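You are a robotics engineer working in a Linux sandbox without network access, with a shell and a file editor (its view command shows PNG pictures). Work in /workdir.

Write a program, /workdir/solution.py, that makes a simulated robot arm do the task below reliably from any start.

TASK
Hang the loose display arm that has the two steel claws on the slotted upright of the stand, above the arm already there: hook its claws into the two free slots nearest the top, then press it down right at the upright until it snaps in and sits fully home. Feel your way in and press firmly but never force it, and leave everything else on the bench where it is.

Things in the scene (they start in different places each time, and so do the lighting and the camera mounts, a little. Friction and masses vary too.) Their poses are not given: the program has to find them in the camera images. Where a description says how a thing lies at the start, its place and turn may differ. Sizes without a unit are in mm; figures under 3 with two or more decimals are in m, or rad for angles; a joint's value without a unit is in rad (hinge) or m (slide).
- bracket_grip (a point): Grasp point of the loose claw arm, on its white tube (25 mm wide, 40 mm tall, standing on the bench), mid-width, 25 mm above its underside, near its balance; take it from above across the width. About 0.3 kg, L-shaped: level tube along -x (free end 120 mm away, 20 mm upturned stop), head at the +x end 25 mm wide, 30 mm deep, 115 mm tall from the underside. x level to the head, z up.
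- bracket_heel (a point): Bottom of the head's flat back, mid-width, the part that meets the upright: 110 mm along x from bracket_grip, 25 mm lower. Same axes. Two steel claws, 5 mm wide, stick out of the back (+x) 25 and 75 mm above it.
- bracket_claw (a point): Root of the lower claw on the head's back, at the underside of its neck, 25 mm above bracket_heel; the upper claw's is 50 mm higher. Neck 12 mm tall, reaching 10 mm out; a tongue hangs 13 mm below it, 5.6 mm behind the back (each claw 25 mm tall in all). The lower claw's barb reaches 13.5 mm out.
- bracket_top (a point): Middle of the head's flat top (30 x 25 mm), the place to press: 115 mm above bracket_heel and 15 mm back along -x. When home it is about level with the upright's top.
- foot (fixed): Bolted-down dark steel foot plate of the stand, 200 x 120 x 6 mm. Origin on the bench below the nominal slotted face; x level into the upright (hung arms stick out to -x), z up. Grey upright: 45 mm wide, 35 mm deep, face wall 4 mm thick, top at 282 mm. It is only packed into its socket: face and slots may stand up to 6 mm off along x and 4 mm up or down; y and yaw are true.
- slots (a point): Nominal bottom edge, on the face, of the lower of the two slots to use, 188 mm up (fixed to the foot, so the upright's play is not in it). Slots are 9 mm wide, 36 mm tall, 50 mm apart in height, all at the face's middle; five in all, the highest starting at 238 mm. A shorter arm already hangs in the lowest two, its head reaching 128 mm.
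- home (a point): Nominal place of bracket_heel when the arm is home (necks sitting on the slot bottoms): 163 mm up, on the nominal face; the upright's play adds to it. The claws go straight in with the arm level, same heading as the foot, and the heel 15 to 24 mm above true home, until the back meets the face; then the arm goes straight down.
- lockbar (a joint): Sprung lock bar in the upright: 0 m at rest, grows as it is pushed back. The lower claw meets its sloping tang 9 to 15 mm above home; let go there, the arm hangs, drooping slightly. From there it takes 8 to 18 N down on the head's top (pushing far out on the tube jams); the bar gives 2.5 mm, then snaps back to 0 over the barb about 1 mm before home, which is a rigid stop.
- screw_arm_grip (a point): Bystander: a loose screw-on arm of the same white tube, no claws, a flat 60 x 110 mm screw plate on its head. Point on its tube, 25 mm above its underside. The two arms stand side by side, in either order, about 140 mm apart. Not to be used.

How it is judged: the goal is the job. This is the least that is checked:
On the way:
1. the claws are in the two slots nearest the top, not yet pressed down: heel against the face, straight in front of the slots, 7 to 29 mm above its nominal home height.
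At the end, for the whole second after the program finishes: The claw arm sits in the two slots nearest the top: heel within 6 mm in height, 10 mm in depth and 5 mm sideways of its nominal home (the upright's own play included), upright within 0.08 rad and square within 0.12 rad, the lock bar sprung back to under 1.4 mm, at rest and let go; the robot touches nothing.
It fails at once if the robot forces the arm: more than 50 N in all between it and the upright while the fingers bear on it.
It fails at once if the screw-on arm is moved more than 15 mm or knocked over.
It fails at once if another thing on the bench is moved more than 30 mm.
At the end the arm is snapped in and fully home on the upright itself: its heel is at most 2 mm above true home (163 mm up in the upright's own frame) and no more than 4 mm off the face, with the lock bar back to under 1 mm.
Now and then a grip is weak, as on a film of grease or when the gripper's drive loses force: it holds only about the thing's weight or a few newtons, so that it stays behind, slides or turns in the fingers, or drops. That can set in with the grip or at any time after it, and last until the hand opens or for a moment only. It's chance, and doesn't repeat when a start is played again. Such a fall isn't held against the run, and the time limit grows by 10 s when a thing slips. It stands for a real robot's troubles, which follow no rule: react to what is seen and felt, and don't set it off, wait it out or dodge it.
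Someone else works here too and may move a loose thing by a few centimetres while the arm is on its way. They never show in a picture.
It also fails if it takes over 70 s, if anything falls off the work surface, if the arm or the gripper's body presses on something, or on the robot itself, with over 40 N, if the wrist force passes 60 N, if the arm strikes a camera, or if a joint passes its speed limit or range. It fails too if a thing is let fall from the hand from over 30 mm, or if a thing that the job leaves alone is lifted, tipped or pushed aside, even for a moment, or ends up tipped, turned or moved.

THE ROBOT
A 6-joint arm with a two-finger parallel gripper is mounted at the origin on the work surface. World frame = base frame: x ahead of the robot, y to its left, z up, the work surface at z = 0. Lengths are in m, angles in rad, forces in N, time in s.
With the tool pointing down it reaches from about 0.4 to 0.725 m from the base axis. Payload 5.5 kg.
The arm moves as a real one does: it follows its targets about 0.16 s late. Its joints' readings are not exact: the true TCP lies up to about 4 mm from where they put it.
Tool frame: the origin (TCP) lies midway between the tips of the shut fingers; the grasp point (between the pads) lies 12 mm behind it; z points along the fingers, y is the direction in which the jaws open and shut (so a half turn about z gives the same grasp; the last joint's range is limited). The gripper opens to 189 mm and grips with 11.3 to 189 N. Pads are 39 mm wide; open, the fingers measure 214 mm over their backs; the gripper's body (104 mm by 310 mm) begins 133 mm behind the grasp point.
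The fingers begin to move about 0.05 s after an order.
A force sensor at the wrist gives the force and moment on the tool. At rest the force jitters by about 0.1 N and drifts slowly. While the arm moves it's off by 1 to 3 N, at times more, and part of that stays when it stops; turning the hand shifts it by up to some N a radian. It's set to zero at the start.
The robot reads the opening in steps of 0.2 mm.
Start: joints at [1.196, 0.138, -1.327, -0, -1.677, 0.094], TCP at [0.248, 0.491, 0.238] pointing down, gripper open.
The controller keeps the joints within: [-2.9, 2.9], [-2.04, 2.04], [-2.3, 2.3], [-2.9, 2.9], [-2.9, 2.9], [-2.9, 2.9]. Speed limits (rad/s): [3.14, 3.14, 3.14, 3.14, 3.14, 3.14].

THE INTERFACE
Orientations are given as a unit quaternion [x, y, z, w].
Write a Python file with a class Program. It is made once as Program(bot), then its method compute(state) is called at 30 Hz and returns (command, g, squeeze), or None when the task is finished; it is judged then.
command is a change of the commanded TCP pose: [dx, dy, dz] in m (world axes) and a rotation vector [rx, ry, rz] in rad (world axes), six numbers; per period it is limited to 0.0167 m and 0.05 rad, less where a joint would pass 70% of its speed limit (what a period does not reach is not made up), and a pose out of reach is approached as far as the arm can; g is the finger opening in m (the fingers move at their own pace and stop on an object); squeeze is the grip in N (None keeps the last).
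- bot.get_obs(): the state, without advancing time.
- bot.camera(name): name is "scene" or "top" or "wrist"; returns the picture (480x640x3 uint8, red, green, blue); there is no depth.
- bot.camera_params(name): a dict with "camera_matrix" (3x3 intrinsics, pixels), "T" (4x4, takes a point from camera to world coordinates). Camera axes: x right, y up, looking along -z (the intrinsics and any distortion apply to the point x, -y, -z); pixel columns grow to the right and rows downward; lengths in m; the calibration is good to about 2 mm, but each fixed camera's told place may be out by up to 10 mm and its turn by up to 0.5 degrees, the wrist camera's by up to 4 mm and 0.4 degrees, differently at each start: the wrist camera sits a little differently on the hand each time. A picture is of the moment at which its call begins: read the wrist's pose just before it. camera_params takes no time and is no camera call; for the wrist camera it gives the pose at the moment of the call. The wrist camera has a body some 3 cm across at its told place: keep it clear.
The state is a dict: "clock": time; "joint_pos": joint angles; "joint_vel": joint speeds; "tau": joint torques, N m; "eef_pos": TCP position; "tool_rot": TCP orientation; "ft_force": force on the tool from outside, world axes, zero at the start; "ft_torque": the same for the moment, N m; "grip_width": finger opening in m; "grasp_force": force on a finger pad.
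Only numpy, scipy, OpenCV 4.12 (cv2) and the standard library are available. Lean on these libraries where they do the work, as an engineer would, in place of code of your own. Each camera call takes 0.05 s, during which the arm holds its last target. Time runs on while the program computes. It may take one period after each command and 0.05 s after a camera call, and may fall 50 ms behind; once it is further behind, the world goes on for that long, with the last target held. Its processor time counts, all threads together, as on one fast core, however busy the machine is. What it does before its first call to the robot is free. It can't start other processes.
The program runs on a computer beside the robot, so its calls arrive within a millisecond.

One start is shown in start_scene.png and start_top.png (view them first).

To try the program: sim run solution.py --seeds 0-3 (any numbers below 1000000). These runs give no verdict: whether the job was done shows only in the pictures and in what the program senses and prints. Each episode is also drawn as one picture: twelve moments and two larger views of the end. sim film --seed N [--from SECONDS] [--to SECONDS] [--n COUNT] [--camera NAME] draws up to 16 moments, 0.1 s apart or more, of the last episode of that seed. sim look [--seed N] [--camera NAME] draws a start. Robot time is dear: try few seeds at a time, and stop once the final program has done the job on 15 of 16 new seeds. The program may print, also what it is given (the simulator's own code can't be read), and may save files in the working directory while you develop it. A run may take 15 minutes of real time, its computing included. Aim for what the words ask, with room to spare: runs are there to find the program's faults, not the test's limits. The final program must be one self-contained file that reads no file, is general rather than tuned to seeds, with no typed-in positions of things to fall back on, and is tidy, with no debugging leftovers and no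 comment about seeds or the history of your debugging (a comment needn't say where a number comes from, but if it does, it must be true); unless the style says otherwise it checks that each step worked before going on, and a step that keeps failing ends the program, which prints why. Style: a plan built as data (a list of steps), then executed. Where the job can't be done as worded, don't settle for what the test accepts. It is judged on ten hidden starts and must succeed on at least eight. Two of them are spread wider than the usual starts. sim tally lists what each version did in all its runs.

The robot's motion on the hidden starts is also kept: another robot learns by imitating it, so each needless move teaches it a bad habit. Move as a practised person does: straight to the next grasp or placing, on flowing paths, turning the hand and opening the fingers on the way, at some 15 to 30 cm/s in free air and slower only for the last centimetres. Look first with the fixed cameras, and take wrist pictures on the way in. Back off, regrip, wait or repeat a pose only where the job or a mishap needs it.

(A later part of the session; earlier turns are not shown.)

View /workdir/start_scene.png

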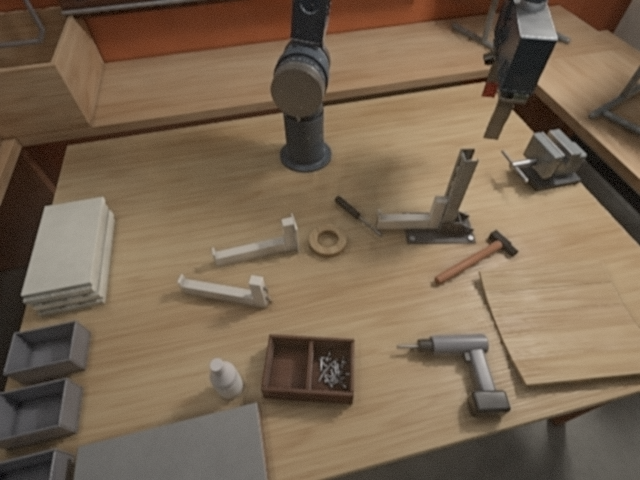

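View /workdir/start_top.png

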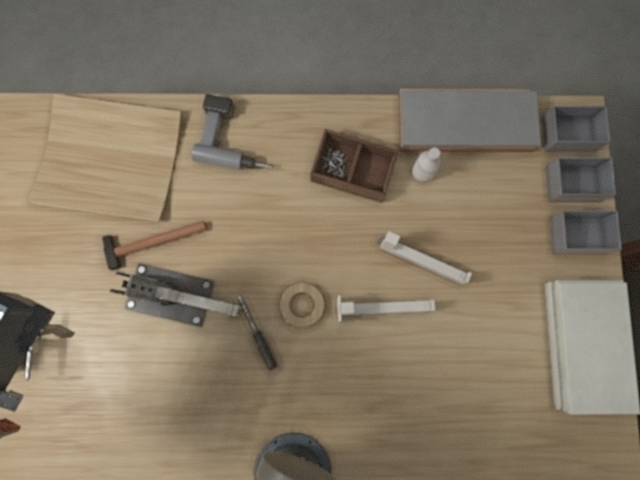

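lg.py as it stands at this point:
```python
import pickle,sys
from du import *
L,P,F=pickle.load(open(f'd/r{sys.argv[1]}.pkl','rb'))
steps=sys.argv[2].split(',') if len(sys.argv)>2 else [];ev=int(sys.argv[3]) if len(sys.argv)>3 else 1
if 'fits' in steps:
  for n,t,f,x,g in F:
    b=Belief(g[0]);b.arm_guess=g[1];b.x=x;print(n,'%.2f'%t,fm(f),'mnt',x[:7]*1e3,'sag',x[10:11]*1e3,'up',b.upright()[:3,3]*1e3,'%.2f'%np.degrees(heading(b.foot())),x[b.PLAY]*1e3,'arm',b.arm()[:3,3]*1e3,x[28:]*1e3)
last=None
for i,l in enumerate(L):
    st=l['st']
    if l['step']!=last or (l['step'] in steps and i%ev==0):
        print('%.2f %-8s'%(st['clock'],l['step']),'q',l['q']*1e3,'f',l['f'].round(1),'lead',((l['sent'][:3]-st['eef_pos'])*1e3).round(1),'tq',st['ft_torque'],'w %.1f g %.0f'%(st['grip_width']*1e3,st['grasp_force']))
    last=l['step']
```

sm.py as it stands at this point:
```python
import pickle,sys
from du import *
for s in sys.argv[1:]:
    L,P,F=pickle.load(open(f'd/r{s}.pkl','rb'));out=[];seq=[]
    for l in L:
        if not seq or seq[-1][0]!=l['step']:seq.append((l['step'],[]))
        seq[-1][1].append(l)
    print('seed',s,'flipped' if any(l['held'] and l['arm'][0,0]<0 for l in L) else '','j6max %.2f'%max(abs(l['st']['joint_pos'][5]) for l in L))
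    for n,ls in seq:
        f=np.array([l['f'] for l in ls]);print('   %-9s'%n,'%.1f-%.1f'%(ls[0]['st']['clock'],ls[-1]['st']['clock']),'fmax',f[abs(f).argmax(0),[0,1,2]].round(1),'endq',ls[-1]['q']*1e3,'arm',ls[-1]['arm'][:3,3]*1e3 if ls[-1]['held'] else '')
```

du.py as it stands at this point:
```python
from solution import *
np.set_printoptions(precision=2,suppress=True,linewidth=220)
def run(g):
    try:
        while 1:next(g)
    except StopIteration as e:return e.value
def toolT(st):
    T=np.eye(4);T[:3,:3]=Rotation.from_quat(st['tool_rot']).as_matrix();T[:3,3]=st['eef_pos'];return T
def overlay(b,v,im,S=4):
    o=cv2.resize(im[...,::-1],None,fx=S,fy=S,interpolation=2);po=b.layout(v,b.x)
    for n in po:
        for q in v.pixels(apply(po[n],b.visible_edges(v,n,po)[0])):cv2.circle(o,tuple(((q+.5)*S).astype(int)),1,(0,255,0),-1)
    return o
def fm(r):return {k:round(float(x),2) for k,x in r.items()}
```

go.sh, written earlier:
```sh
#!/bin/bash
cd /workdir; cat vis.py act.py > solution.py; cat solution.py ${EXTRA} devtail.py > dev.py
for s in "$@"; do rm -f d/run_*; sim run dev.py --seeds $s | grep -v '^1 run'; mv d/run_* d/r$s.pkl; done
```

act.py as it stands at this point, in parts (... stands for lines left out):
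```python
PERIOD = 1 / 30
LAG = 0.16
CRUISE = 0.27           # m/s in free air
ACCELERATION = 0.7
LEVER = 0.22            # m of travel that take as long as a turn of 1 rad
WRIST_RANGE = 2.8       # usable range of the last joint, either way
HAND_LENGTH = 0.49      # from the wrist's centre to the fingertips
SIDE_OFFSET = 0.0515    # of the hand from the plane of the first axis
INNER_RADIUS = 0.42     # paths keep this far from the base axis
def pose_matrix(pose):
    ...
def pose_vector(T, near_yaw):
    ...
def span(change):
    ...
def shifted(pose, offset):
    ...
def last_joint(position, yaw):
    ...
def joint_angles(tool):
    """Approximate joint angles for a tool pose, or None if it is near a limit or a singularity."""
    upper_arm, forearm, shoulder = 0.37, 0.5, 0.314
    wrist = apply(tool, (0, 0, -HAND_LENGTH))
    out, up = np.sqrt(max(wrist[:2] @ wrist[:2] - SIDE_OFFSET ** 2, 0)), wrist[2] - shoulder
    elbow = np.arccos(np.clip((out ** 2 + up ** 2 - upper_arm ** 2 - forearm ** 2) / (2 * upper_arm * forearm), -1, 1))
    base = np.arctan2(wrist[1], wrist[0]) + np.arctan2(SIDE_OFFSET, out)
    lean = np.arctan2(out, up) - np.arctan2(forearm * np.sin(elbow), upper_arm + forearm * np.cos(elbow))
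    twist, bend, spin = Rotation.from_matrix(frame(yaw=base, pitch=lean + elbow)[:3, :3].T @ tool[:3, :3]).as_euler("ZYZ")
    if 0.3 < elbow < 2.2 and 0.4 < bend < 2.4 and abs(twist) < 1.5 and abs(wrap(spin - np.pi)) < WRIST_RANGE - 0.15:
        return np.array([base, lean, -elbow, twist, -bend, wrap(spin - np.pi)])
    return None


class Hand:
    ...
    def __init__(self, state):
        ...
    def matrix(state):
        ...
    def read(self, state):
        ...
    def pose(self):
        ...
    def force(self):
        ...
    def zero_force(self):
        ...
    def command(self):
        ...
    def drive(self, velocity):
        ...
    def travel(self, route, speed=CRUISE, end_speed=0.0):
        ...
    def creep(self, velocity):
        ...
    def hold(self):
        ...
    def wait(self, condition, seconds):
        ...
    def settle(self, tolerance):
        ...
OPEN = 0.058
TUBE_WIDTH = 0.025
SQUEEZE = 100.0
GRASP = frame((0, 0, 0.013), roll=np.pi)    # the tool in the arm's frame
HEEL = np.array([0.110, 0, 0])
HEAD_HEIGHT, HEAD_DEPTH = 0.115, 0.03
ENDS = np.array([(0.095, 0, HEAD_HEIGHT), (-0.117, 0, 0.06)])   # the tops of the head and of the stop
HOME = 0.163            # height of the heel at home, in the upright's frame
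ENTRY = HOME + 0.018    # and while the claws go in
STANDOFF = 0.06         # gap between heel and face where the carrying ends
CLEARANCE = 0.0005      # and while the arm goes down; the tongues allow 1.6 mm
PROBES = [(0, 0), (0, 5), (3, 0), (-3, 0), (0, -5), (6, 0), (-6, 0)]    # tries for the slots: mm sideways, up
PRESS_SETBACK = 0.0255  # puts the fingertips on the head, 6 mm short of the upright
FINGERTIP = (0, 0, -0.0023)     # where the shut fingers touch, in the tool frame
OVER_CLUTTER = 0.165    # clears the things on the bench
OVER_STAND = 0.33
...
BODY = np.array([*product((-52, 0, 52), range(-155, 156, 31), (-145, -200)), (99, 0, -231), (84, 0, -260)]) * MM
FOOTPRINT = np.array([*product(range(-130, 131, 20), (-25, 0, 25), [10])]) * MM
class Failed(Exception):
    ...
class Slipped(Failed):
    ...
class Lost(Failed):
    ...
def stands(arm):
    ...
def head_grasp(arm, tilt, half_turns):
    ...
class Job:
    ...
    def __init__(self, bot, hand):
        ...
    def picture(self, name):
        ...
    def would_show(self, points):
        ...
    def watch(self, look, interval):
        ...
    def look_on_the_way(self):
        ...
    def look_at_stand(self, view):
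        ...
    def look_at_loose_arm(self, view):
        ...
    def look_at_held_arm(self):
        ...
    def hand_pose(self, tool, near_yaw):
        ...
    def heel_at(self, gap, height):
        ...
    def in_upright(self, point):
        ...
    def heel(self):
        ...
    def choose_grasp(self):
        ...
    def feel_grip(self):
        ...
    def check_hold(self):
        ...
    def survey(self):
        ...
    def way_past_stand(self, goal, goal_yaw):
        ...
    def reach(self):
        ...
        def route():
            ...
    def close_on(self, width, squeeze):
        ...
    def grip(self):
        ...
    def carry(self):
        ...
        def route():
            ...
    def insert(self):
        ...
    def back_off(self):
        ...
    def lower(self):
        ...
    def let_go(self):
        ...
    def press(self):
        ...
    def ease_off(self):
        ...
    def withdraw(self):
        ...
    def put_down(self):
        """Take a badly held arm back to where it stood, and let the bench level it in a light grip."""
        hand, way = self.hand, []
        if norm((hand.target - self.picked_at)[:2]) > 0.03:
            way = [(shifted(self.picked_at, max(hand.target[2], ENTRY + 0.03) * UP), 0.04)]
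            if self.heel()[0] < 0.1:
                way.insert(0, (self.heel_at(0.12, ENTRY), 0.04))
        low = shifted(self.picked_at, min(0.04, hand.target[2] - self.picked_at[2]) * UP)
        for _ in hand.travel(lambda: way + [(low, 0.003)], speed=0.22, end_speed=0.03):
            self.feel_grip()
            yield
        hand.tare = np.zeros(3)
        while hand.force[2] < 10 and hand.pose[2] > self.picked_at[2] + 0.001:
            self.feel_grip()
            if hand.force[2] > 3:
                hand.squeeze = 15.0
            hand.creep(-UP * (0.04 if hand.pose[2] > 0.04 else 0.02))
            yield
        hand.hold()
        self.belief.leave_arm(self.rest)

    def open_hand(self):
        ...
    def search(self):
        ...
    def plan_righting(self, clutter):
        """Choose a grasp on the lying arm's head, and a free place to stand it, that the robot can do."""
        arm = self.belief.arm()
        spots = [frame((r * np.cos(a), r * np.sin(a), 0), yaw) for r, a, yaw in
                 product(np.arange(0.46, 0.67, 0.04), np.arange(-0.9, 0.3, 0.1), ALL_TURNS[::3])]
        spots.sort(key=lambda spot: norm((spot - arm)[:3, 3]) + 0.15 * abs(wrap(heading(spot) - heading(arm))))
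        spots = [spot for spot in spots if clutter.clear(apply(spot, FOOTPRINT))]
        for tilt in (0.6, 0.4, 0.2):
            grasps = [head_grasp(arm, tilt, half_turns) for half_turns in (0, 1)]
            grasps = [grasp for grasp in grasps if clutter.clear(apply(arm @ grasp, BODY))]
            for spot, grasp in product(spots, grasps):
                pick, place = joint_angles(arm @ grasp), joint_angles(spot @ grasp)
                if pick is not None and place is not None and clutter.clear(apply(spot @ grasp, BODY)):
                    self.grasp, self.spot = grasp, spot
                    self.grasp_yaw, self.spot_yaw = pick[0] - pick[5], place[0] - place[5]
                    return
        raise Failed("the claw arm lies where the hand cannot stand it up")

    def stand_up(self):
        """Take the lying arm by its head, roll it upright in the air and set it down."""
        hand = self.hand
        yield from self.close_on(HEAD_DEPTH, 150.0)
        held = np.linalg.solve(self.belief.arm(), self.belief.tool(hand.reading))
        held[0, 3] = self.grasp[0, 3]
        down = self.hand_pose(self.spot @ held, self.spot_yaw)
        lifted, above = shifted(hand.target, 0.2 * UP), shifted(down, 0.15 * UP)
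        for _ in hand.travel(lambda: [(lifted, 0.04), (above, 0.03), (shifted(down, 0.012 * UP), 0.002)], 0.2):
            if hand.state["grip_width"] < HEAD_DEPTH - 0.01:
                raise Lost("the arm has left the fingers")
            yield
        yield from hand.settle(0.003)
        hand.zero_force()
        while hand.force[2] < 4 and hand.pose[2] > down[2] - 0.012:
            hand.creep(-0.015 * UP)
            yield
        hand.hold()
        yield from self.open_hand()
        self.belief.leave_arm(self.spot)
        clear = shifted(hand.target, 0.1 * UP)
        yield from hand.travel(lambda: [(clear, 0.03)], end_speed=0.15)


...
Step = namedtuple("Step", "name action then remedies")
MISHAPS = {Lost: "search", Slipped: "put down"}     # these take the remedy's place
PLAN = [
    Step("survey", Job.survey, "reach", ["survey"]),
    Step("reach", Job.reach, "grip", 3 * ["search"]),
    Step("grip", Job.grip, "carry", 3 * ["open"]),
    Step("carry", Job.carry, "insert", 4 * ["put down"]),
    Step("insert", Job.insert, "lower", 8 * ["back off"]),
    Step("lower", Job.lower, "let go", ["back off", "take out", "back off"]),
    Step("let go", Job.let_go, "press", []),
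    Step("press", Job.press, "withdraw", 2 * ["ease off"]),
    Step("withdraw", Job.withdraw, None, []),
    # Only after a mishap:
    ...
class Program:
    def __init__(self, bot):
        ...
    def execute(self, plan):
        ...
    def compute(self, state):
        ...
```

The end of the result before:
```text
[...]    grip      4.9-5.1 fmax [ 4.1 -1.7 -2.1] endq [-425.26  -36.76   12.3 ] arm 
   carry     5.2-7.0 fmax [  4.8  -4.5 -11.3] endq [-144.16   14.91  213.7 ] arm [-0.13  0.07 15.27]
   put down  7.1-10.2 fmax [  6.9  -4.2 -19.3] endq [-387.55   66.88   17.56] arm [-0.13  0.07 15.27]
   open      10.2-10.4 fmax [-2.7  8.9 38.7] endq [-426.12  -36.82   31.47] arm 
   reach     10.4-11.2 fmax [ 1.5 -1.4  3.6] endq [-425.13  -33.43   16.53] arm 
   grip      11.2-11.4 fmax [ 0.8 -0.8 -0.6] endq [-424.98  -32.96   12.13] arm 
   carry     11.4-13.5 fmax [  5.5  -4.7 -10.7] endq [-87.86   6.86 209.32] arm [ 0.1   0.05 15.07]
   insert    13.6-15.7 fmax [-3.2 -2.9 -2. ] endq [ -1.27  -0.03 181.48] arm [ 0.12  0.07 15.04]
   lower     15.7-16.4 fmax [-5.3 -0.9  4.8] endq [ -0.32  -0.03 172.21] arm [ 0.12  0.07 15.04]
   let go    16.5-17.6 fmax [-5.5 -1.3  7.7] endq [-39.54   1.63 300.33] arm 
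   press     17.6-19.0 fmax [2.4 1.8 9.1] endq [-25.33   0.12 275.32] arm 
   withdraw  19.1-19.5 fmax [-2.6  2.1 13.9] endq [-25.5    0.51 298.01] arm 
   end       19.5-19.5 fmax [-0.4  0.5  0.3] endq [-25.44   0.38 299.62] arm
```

```bash
cd /workdir && python3 lg.py 10 "put down,open" 1 | awk '$1>9.3 && $1<10.5' | cut -c1-150; sim film --seed 10 --from 8 --to 13 --n 12
```

```text
9.33 put down q [-390.21   65.78   81.29] f [-0.4 -1.4 -5.3] lead [ -0.5   3.1 -31.4] tq [ 0.02 -0.05 -0.  ] w 23.6 g 100
9.37 put down q [-390.33   65.81   75.65] f [ 0.6 -0.6 -5. ] lead [ -0.4   3.1 -29.2] tq [ 0.01 -0.04 -0.01] w 23.6 g 100
9.40 put down q [-390.45   65.83   70.4 ] f [ 0.2 -0.5 -4.5] lead [ -0.4   3.2 -27. ] tq [ 0.   -0.03 -0.01] w 23.6 g 100
9.43 put down q [-390.44   65.82   65.45] f [-0.4 -0.5 -4.3] lead [ -0.5   3.1 -24.7] tq [-0.07 -0.02 -0.01] w 23.6 g 100
9.47 put down q [-390.2    65.8    60.74] f [-0.  -0.8 -4.9] lead [ -0.6   2.8 -22.1] tq [-0.03 -0.06 -0.01] w 23.6 g 100
9.50 put down q [-389.83   65.84   56.33] f [-0.1 -0.9 -4.7] lead [ -0.6   2.4 -19. ] tq [ 0.   -0.08 -0.01] w 23.6 g 100
9.53 put down q [-389.47   65.96   52.32] f [ 1.2 -0.7 -5. ] lead [ -0.6   2.  -16.3] tq [ 0.02 -0.07 -0.01] w 23.6 g 100
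9.57 put down q [-389.17   66.12   48.79] f [ 0.5 -0.6 -5.2] lead [ -0.5   1.7 -14. ] tq [ 0.01 -0.06 -0.01] w 23.6 g 100
9.60 put down q [-388.91   66.3    45.76] f [ 0.9 -0.6 -4.9] lead [ -0.4   1.4 -12.3] tq [ 0.01 -0.04 -0.01] w 23.6 g 100
9.63 put down q [-388.7    66.45   43.21] f [ 1.5 -0.8 -4.7] lead [ -0.3   1.2 -11. ] tq [ 0.   -0.04 -0.02] w 23.6 g 100
9.67 put down q [-388.53   66.55   41.02] f [ 1.1 -0.7 -4.2] lead [ -0.2   1.  -10.1] tq [-0.   -0.03 -0.01] w 23.6 g 100
9.70 put down q [-388.39   66.62   39.08] f [ 0.7 -0.5 -4.2] lead [-0.2  0.8 -9.5] tq [-0.01 -0.02 -0.  ] w 23.6 g 100
9.73 put down q [-388.28   66.65   37.34] f [ 0.8 -0.9 -3.8] lead [-0.2  0.7 -9.1] tq [-0.01 -0.03 -0.01] w 23.6 g 100
9.77 put down q [-388.18   66.68   35.7 ] f [ 0.4 -0.7 -3.7] lead [-0.2  0.6 -8.8] tq [-0.02 -0.03 -0.01] w 23.6 g 100
9.80 put down q [-388.09   66.7    34.15] f [-0.  -0.6 -3.7] lead [-0.2  0.5 -8.6] tq [-0.02 -0.04 -0.01] w 23.6 g 100
9.83 put down q [-388.01   66.72   32.65] f [ 0.8 -0.5 -3.3] lead [-0.2  0.5 -8.4] tq [-0.02 -0.04 -0.02] w 23.6 g 100
9.87 put down q [-387.93   66.74   31.19] f [ 0.7 -0.6 -3.5] lead [-0.2  0.4 -8.3] tq [-0.02 -0.03 -0.01] w 23.6 g 100
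9.90 put down q [-387.87   66.77   29.75] f [ 0.9 -0.9 -3.5] lead [-0.2  0.3 -8.1] tq [-0.03 -0.04 -0.01] w 23.6 g 100
9.93 put down q [-387.81   66.79   28.33] f [ 0.6 -0.4 -3.6] lead [-0.2  0.3 -8.1] tq [-0.03 -0.03 -0.01] w 23.6 g 100
9.97 put down q [-387.75   66.81   26.93] f [ 0.5 -0.7 -3.7] lead [-0.1  0.2 -8. ] tq [-0.03 -0.03 -0.01] w 23.6 g 100
10.00 put down q [-387.71   66.83   25.54] f [ 0.8 -0.3 -3.8] lead [-0.1  0.2 -7.9] tq [-0.02 -0.04 -0.01] w 23.6 g 100
10.03 put down q [-387.67   66.84   24.16] f [ 0.6 -0.5 -3.9] lead [-0.1  0.1 -7.9] tq [-0.03 -0.04 -0.  ] w 23.6 g 100
10.07 put down q [-387.64   66.86   22.79] f [ 0.3 -0.6 -3.5] lead [-0.1  0.1 -7.8] tq [-0.03 -0.04 -0.02] w 23.6 g 100
10.10 put down q [-387.61   66.87   21.42] f [ 0.7 -0.4 -3.8] lead [-0.1  0.1 -7.1] tq [-0.03 -0.05 -0.01] w 23.6 g 100
10.13 put down q [-387.58   66.88   20.06] f [ 0.7 -0.7 -3.7] lead [-0.1  0.  -6.4] tq [-0.03 -0.04 -0.01] w 23.6 g 100
10.17 put down q [-387.55   66.89   18.74] f [ 0.3 -0.7 -3.7] lead [-0.1  0.  -5.8] tq [-0.03 -0.05 -0.01] w 23.6 g 100
10.20 put down q [-387.55   66.88   17.56] f [ 0.5 -1.3 -0.7] lead [-0.1  0.  -5.3] tq [ 0.05  0.04 -0.01] w 23.6 g 100
10.23 open     q [-425.97  -36.43   32.13] f [-0.9  8.9 33.2] lead [0. 0. 0.] tq [0.6  3.06 0.  ] w 23.6 g 100
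10.27 open     q [-426.04  -36.41   32.08] f [-0.   8.8 38.7] lead [0.  0.1 0. ] tq [0.83 2.97 0.01] w 23.6 g 100
10.30 open     q [-426.07  -36.52   31.93] f [-2.7 -1.5  2.6] lead [-0.1  0.1  0.2] tq [-0.76  0.18 -0.01] w 24.8 g 1
10.33 open     q [-426.12  -36.77   31.51] f [-0.3 -1.1 -1.5] lead [-0.3  0.2  0.6] tq [-0.07 -0.   -0.  ] w 30.1 g 0
10.37 open     q [-426.12  -36.82   31.47] f [ 1.1 -0.6  0.2] lead [-0.3  0.2  0.7] tq [0.09 0.04 0.  ] w 37.9 g 0
10.40 open     q [-426.12  -36.82   31.47] f [ 1.3 -0.3  0.1] lead [-0.3  0.2  0.7] tq [ 0.09  0.04 -0.  ] w 46.6 g 0
10.43 reach    q [-426.13  -36.82   31.47] f [ 0.5 -0.9  0.1] lead [-0.4  0.3  0.7] tq [ 0.01  0.03 -0.01] w 52.4 g 0
picture: /workdir/pics/part_1_10.png
```

View /workdir/pics/part_1_10.png

```bash
cd /workdir && python3 - <<'E'
a=open('act.py').read()
def rep(s,o,n):
    assert s.count(o)==1,o
    return s.replace(o,n)
a=rep(a,"min(0.04, hand.target[2] - self.picked_at[2]) * UP)","min(0.032, hand.target[2] - self.picked_at[2]) * UP)")
a=rep(a,"speed=0.22, end_speed=0.03)","speed=0.22, end_speed=0.016)")
a=rep(a,"hand.creep(-UP * (0.04 if hand.pose[2] > 0.04 else 0.02))","hand.creep(-0.016 * UP)")
open('act.py','w').write(a)
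E
(cat x_slip.py; echo "WHEN=('carry','s.job.heel()[0]<0.30',8,0.034)")>x.py; EXTRA=x.py ./go.sh 2; python3 sm.py 2
```

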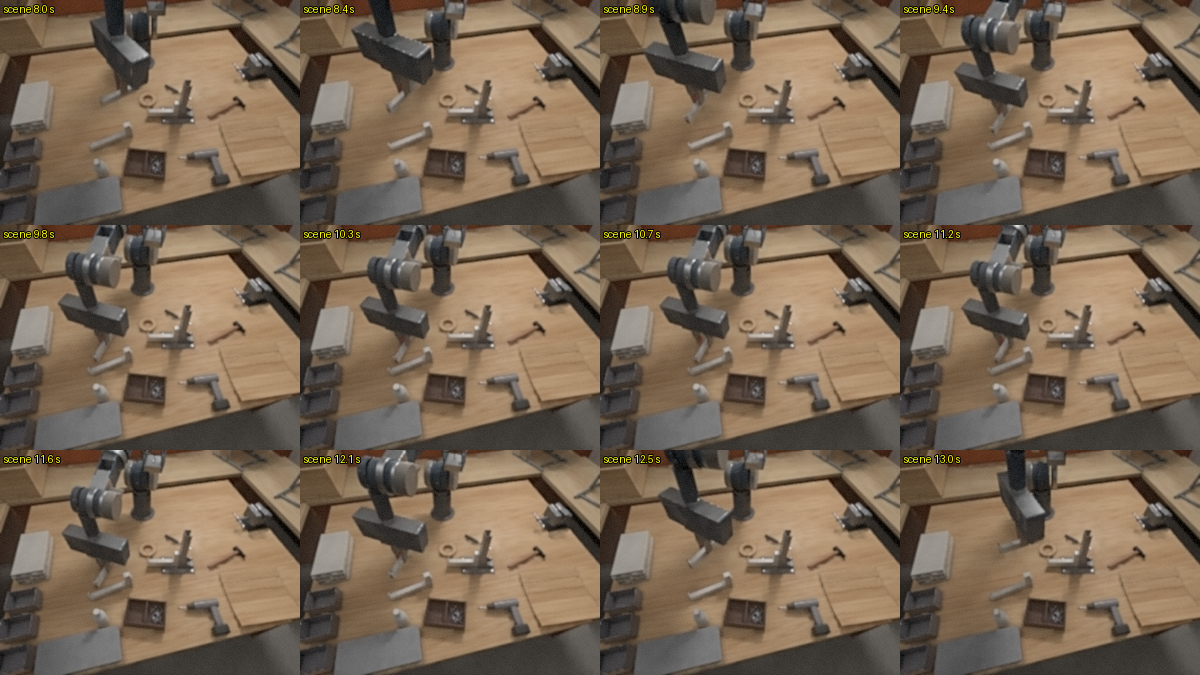

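```text
seed 2: ran (24.13 s, 0.27 s of it while the program computed)
  peaks (forces smoothed over 0.04 s; joint_speed as a share of its limit): {'wrist_N': 15.34, 'joint_speed': 0.26}; upsets: ['bracket was moved 19 mm at 4.0 s']
  printed:
    inject 7.125
    7.2 s, step 'carry': the arm has slipped in the fingers.
    7.6 s, step 'put down': the arm has left the fingers.
    The claw arm is snapped in and home.
seed 2 drawn, picture: /workdir/pics/film_35_2.png
seed 2  j6max 1.90
   survey    0.0-0.0 fmax [0. 0. 0.] endq [130.83 361.8  238.03] arm 
   reach     0.3-5.2 fmax [-3.6  6.   4.5] endq [-561.38 -233.58   19.59] arm 
   grip      5.2-5.4 fmax [ 0.5 -1.8  1.3] endq [-561.78 -234.32   15.59] arm 
   carry     5.4-7.2 fmax [  5.8  -4.2 -10.4] endq [-291.67 -114.03  202.26] arm [-0.13  0.04 14.6 ]
   put down  7.2-7.5 fmax [ 3.6 -3.5  1.1] endq [-225.52  -71.56  216.34] arm [-0.13  0.04 14.6 ]
   search    7.6-10.5 fmax [6.6 2.4 4.9] endq [215.64 300.11 317.58] arm [-0.13  0.04 14.6 ]
   reach     10.5-14.5 fmax [ 4.3 -3.5 -4.2] endq [-386.55 -105.01   20.02] arm 
   grip      14.6-14.8 fmax [ 0.4 -0.2  0.7] endq [-387.02 -104.52   14.82] arm 
   carry     14.8-16.8 fmax [ 4.9 -3.6 -9.6] endq [-89.98  -2.46 210.34] arm [ 0.11  0.05 14.8 ]
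   insert    16.8-18.9 fmax [-3.4  1.1  2.7] endq [ -1.27  -0.02 181.65] arm [ 0.2   0.05 14.83]
   lower     18.9-19.7 fmax [0.7 0.5 0.6] endq [ -0.28  -0.02 172.16] arm [ 0.2   0.05 14.83]
   let go    19.8-20.8 fmax [-3.1 -1.6  6.5] endq [-39.42   0.48 300.41] arm 
   press     20.9-22.2 fmax [ 2.2 -0.7 10.9] endq [-25.16  -0.36 275.64] arm 
   withdraw  22.3-22.7 fmax [-2.7  1.2 16.7] endq [-25.33  -0.17 298.41] arm 
   end       22.7-22.7 fmax [-0.4  0.1  0.7] endq [-25.25  -0.26 300.01] arm
```

```bash
cd /workdir && cat > x_tip.py <<'E'

_carry=Job.carry
def carry(self):
    if getattr(self,'did',0):
        return (yield from _carry(self))
    self.did=1;hand=self.hand
    up=shifted(hand.target,.17*UP);mid=up+FRAC*(self.heel_at(.12,ENTRY)-up);mid[5]+=ROLL
    yield from hand.travel(lambda:[(up,.05),(mid,.01)])
    hand.opening=.06
    yield from hand.wait(lambda:False,.5)
    raise Lost("injected drop")
PLAN=[s._replace(action=carry) if s.name=="carry" else s for s in PLAN]
E
(cat x_tip.py; echo "FRAC,ROLL=.5,.7")>x.py; EXTRA=x.py ./go.sh 2; python3 sm.py 2; ls -t pics | head -1
```

```text
seed 2: stopped at 6.91 s: the arm or the gripper's body pressed on something with over 40 N (6.91 s, 0.16 s of it while the program computed)
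  peaks (forces smoothed over 0.04 s; joint_speed as a share of its limit): {'wrist_N': 47.28, 'joint_speed': 0.66}; upsets: ['bracket was moved 19 mm at 4.0 s']
seed 2 drawn, picture: /workdir/pics/film_36_2.png
seed 2  j6max 1.90
   survey    0.0-0.0 fmax [0. 0. 0.] endq [130.83 361.8  238.03] arm 
   reach     0.3-5.2 fmax [-4.1  6.   4.4] endq [-561.32 -233.48   19.57] arm 
   grip      5.2-5.4 fmax [ 0.8 -2.   1.5] endq [-561.75 -234.23   15.57] arm 
   carry     5.4-6.9 fmax [-3.7 -4.8 -9.8] endq [-349.22 -124.26  179.06] arm [-0.25  0.   14.79]
film_36_2.png
```

```bash
cd /workdir && sim film --seed 2 --from 6.3 --to 6.9 --n 4; python3 lg.py 2 carry 1 | tail -5 | cut -c1-150
```

View /workdir/pics/film_36_2.png

```text
picture: /workdir/pics/part_2_2.png
6.74 carry    q [-372.91 -152.13  178.69] f [-0.1 -2.1 -3.8] lead [-13.8  52.5  16.1] tq [-0.21 -1.65  0.03] w 24.7 g 100
6.78 carry    q [-366.84 -145.04  178.64] f [ 1.  -0.7 -4.1] lead [-10.5  50.5  17.3] tq [-0.11 -1.69  0.  ] w 24.7 g 100
6.81 carry    q [-360.78 -137.95  178.71] f [ 1.4 -1.5 -2.7] lead [-7.1 48.1 18.3] tq [-0.05 -1.75 -0.03] w 24.7 g 100
6.84 carry    q [-354.87 -131.    178.86] f [ 1.4 -0.7 -3.2] lead [-3.7 45.5 19.1] tq [-0.01 -1.8  -0.04] w 24.7 g 100
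6.88 carry    q [-349.22 -124.26  179.06] f [ 1.2 -0.3 -2.1] lead [-0.3 42.9 19.8] tq [ 0.06 -1.89 -0.08] w 24.7 g 100
```

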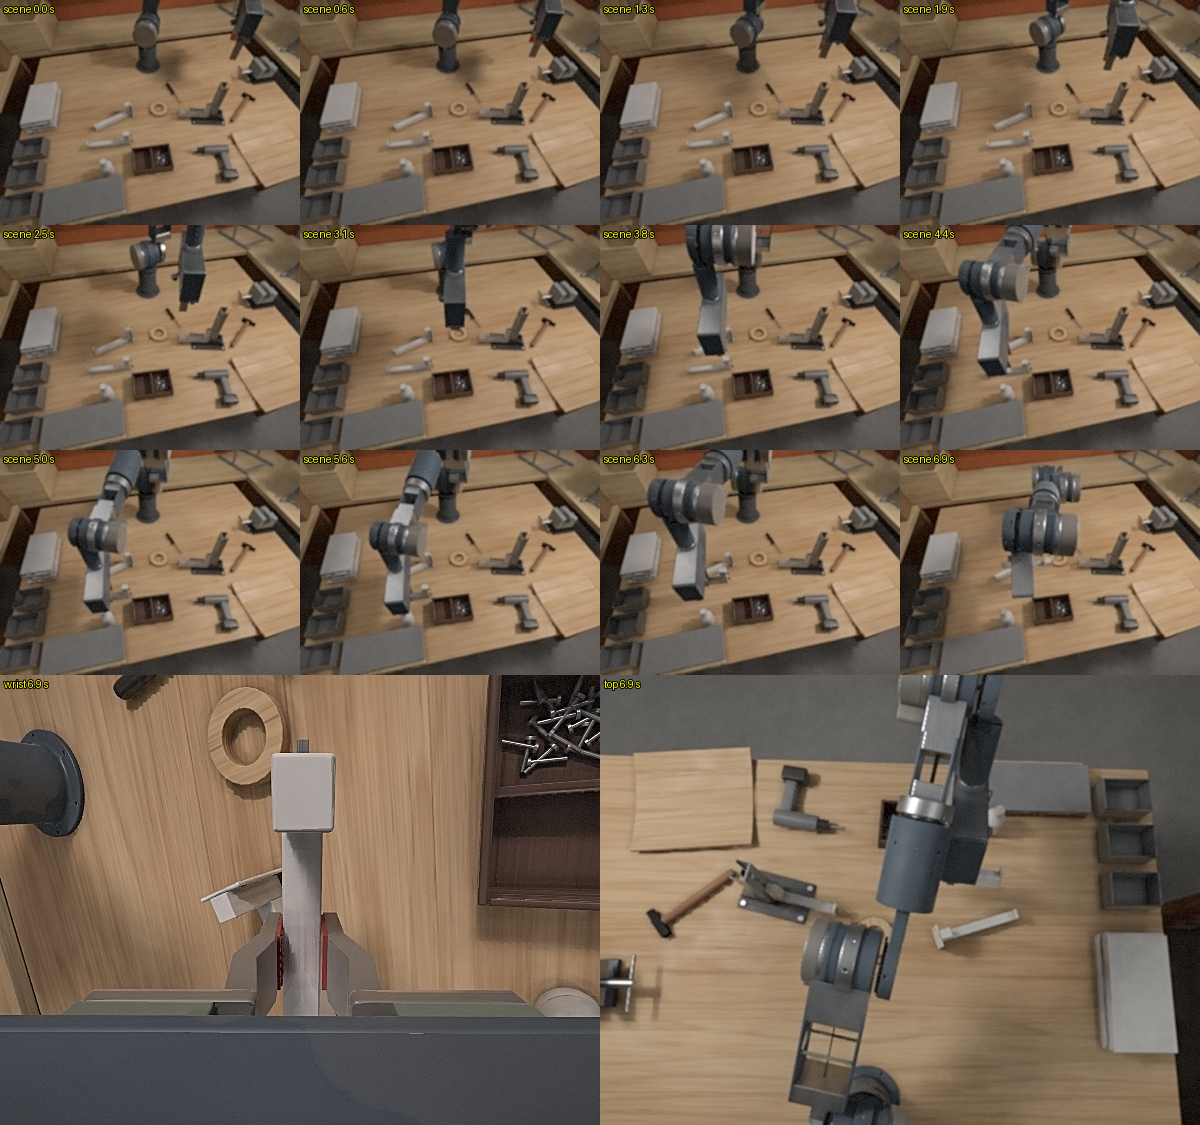

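```bash
cd /workdir && python3 - <<'E'
import pickle
from du import *
L,P,F=pickle.load(open(f'd/r2.pkl','rb'))
for l in L[-9::2]:print(np.array(l['st']['joint_pos']),joint_angles(toolT(l['st'])))
for s in (0,3,5,6,7,8,10):
    L,P,F=pickle.load(open(f'd/r{s}.pkl','rb'))
    J=np.array([l['st']['joint_pos'] for l in L]);i=J[:,4].argmin();print(s,J[i],L[i]['step'],L[i]['st']['eef_pos'])
    r=np.array([np.hypot(*l['st']['eef_pos'][:2]) for l in L]);print('    rmax',r.max())
E
```

```text
[-0.29  0.98 -0.31 -0.08 -2.12 -1.77] None
[-0.27  1.06 -0.18 -0.09 -2.2  -1.76] None
[-0.25  1.11 -0.1  -0.09 -2.27 -1.74] None
[-0.24  1.15 -0.06 -0.1  -2.33 -1.72] None
[-0.22  1.17 -0.04 -0.1  -2.37 -1.69] None
0 [ 0.67 -0.12 -1.42  0.   -1.84 -0.28] reach [0.37 0.23 0.32]
    rmax 0.6794225599247341
3 [ 0.48 -0.12 -1.41  0.   -1.85 -0.27] reach [0.41 0.16 0.32]
    rmax 0.695022722005618
5 [ 0.83 -0.13 -1.44  0.   -1.83 -0.14] reach [0.33 0.28 0.32]
    rmax 0.5498841051585855
6 [ 0.69 -0.04 -1.34  0.   -1.83  0.19] reach [0.39 0.26 0.32]
    rmax 0.614301471475877
7 [ 0.79 -0.13 -1.44  0.   -1.83 -0.1 ] reach [0.34 0.27 0.32]
    rmax 0.6844053962844938
8 [ 0.51 -0.06 -1.36  0.   -1.84 -0.6 ] reach [0.43 0.18 0.32]
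    rmax 0.6484725064816832
10 [ 0.58 -0.17 -1.46  0.   -1.85 -0.03] reach [0.38 0.19 0.32]
    rmax 0.5645455932358617
```

```bash
cd /workdir && python3 - <<'E'
a=open('act.py').read()
def rep(s,o,n):
    assert s.count(o)==1,o
    return s.replace(o,n)
a=rep(a,"0.4 < bend < 2.4","0.4 < bend < 2.1")
a=rep(a,'''                pick, place = joint_angles(arm @ grasp), joint_angles(spot @ grasp)
                if pick is not None and place is not None and clutter.clear(apply(spot @ grasp, BODY)):
                    self.grasp, self.spot = grasp, spot
                    self.grasp_yaw, self.spot_yaw = pick[0] - pick[5], place[0] - place[5]
''','''                joints = [joint_angles(nudge(height * UP) @ pose @ grasp)
                          for height, pose in product((0, OVER_CLUTTER), (arm, spot))]
                if all(angles is not None for angles in joints) and clutter.clear(apply(spot @ grasp, BODY)):
                    self.grasp, self.spot = grasp, spot
                    self.grasp_yaw, self.spot_yaw = (angles[0] - angles[5] for angles in joints[:2])
''')
a=rep(a,"shifted(hand.target, 0.2 * UP), shifted(down, 0.15 * UP)","shifted(hand.target, OVER_CLUTTER * UP), shifted(down, OVER_CLUTTER * UP)")
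open('act.py','w').write(a)
E
(cat x_tip.py; echo "FRAC,ROLL=.35,-.6")>x.py; EXTRA=x.py ./go.sh 2; python3 sm.py 2; cp pics/$(ls -t pics | head -1) d/last.png
```

View /workdir/d/last.png

```text
seed 2: ran (13.49 s, 1.14 s of it while the program computed)
  peaks (forces smoothed over 0.04 s; joint_speed as a share of its limit): {'wrist_N': 9.33, 'joint_speed': 0.69}; upsets: ['bracket was moved 19 mm at 4.0 s']
  printed:
    7.3 s, step 'carry': injected drop.
    10.9 s, step 'search': the claw arm lies where the hand cannot stand it up.
    10.9 s, step 'search': the claw arm lies where the hand cannot stand it up.
    Giving up.
seed 2 drawn, picture: /workdir/pics/film_37_2.png
seed 2  j6max 1.90
   survey    0.0-0.0 fmax [0. 0. 0.] endq [130.83 361.8  238.03] arm 
   reach     0.3-5.2 fmax [-4.1  6.   4.1] endq [-561.64 -233.39   19.86] arm 
   grip      5.2-5.4 fmax [ 0.4  1.2 -0.7] endq [-561.96 -234.14   15.71] arm 
   carry     5.5-7.3 fmax [ -3.7 -11.2 -12.5] endq [-343.97 -152.91  192.21] arm [-0.21  0.   14.86]
   search    7.3-10.9 fmax [-2.3 -3.7  6.5] endq [111.31 324.72 321.21] arm
```

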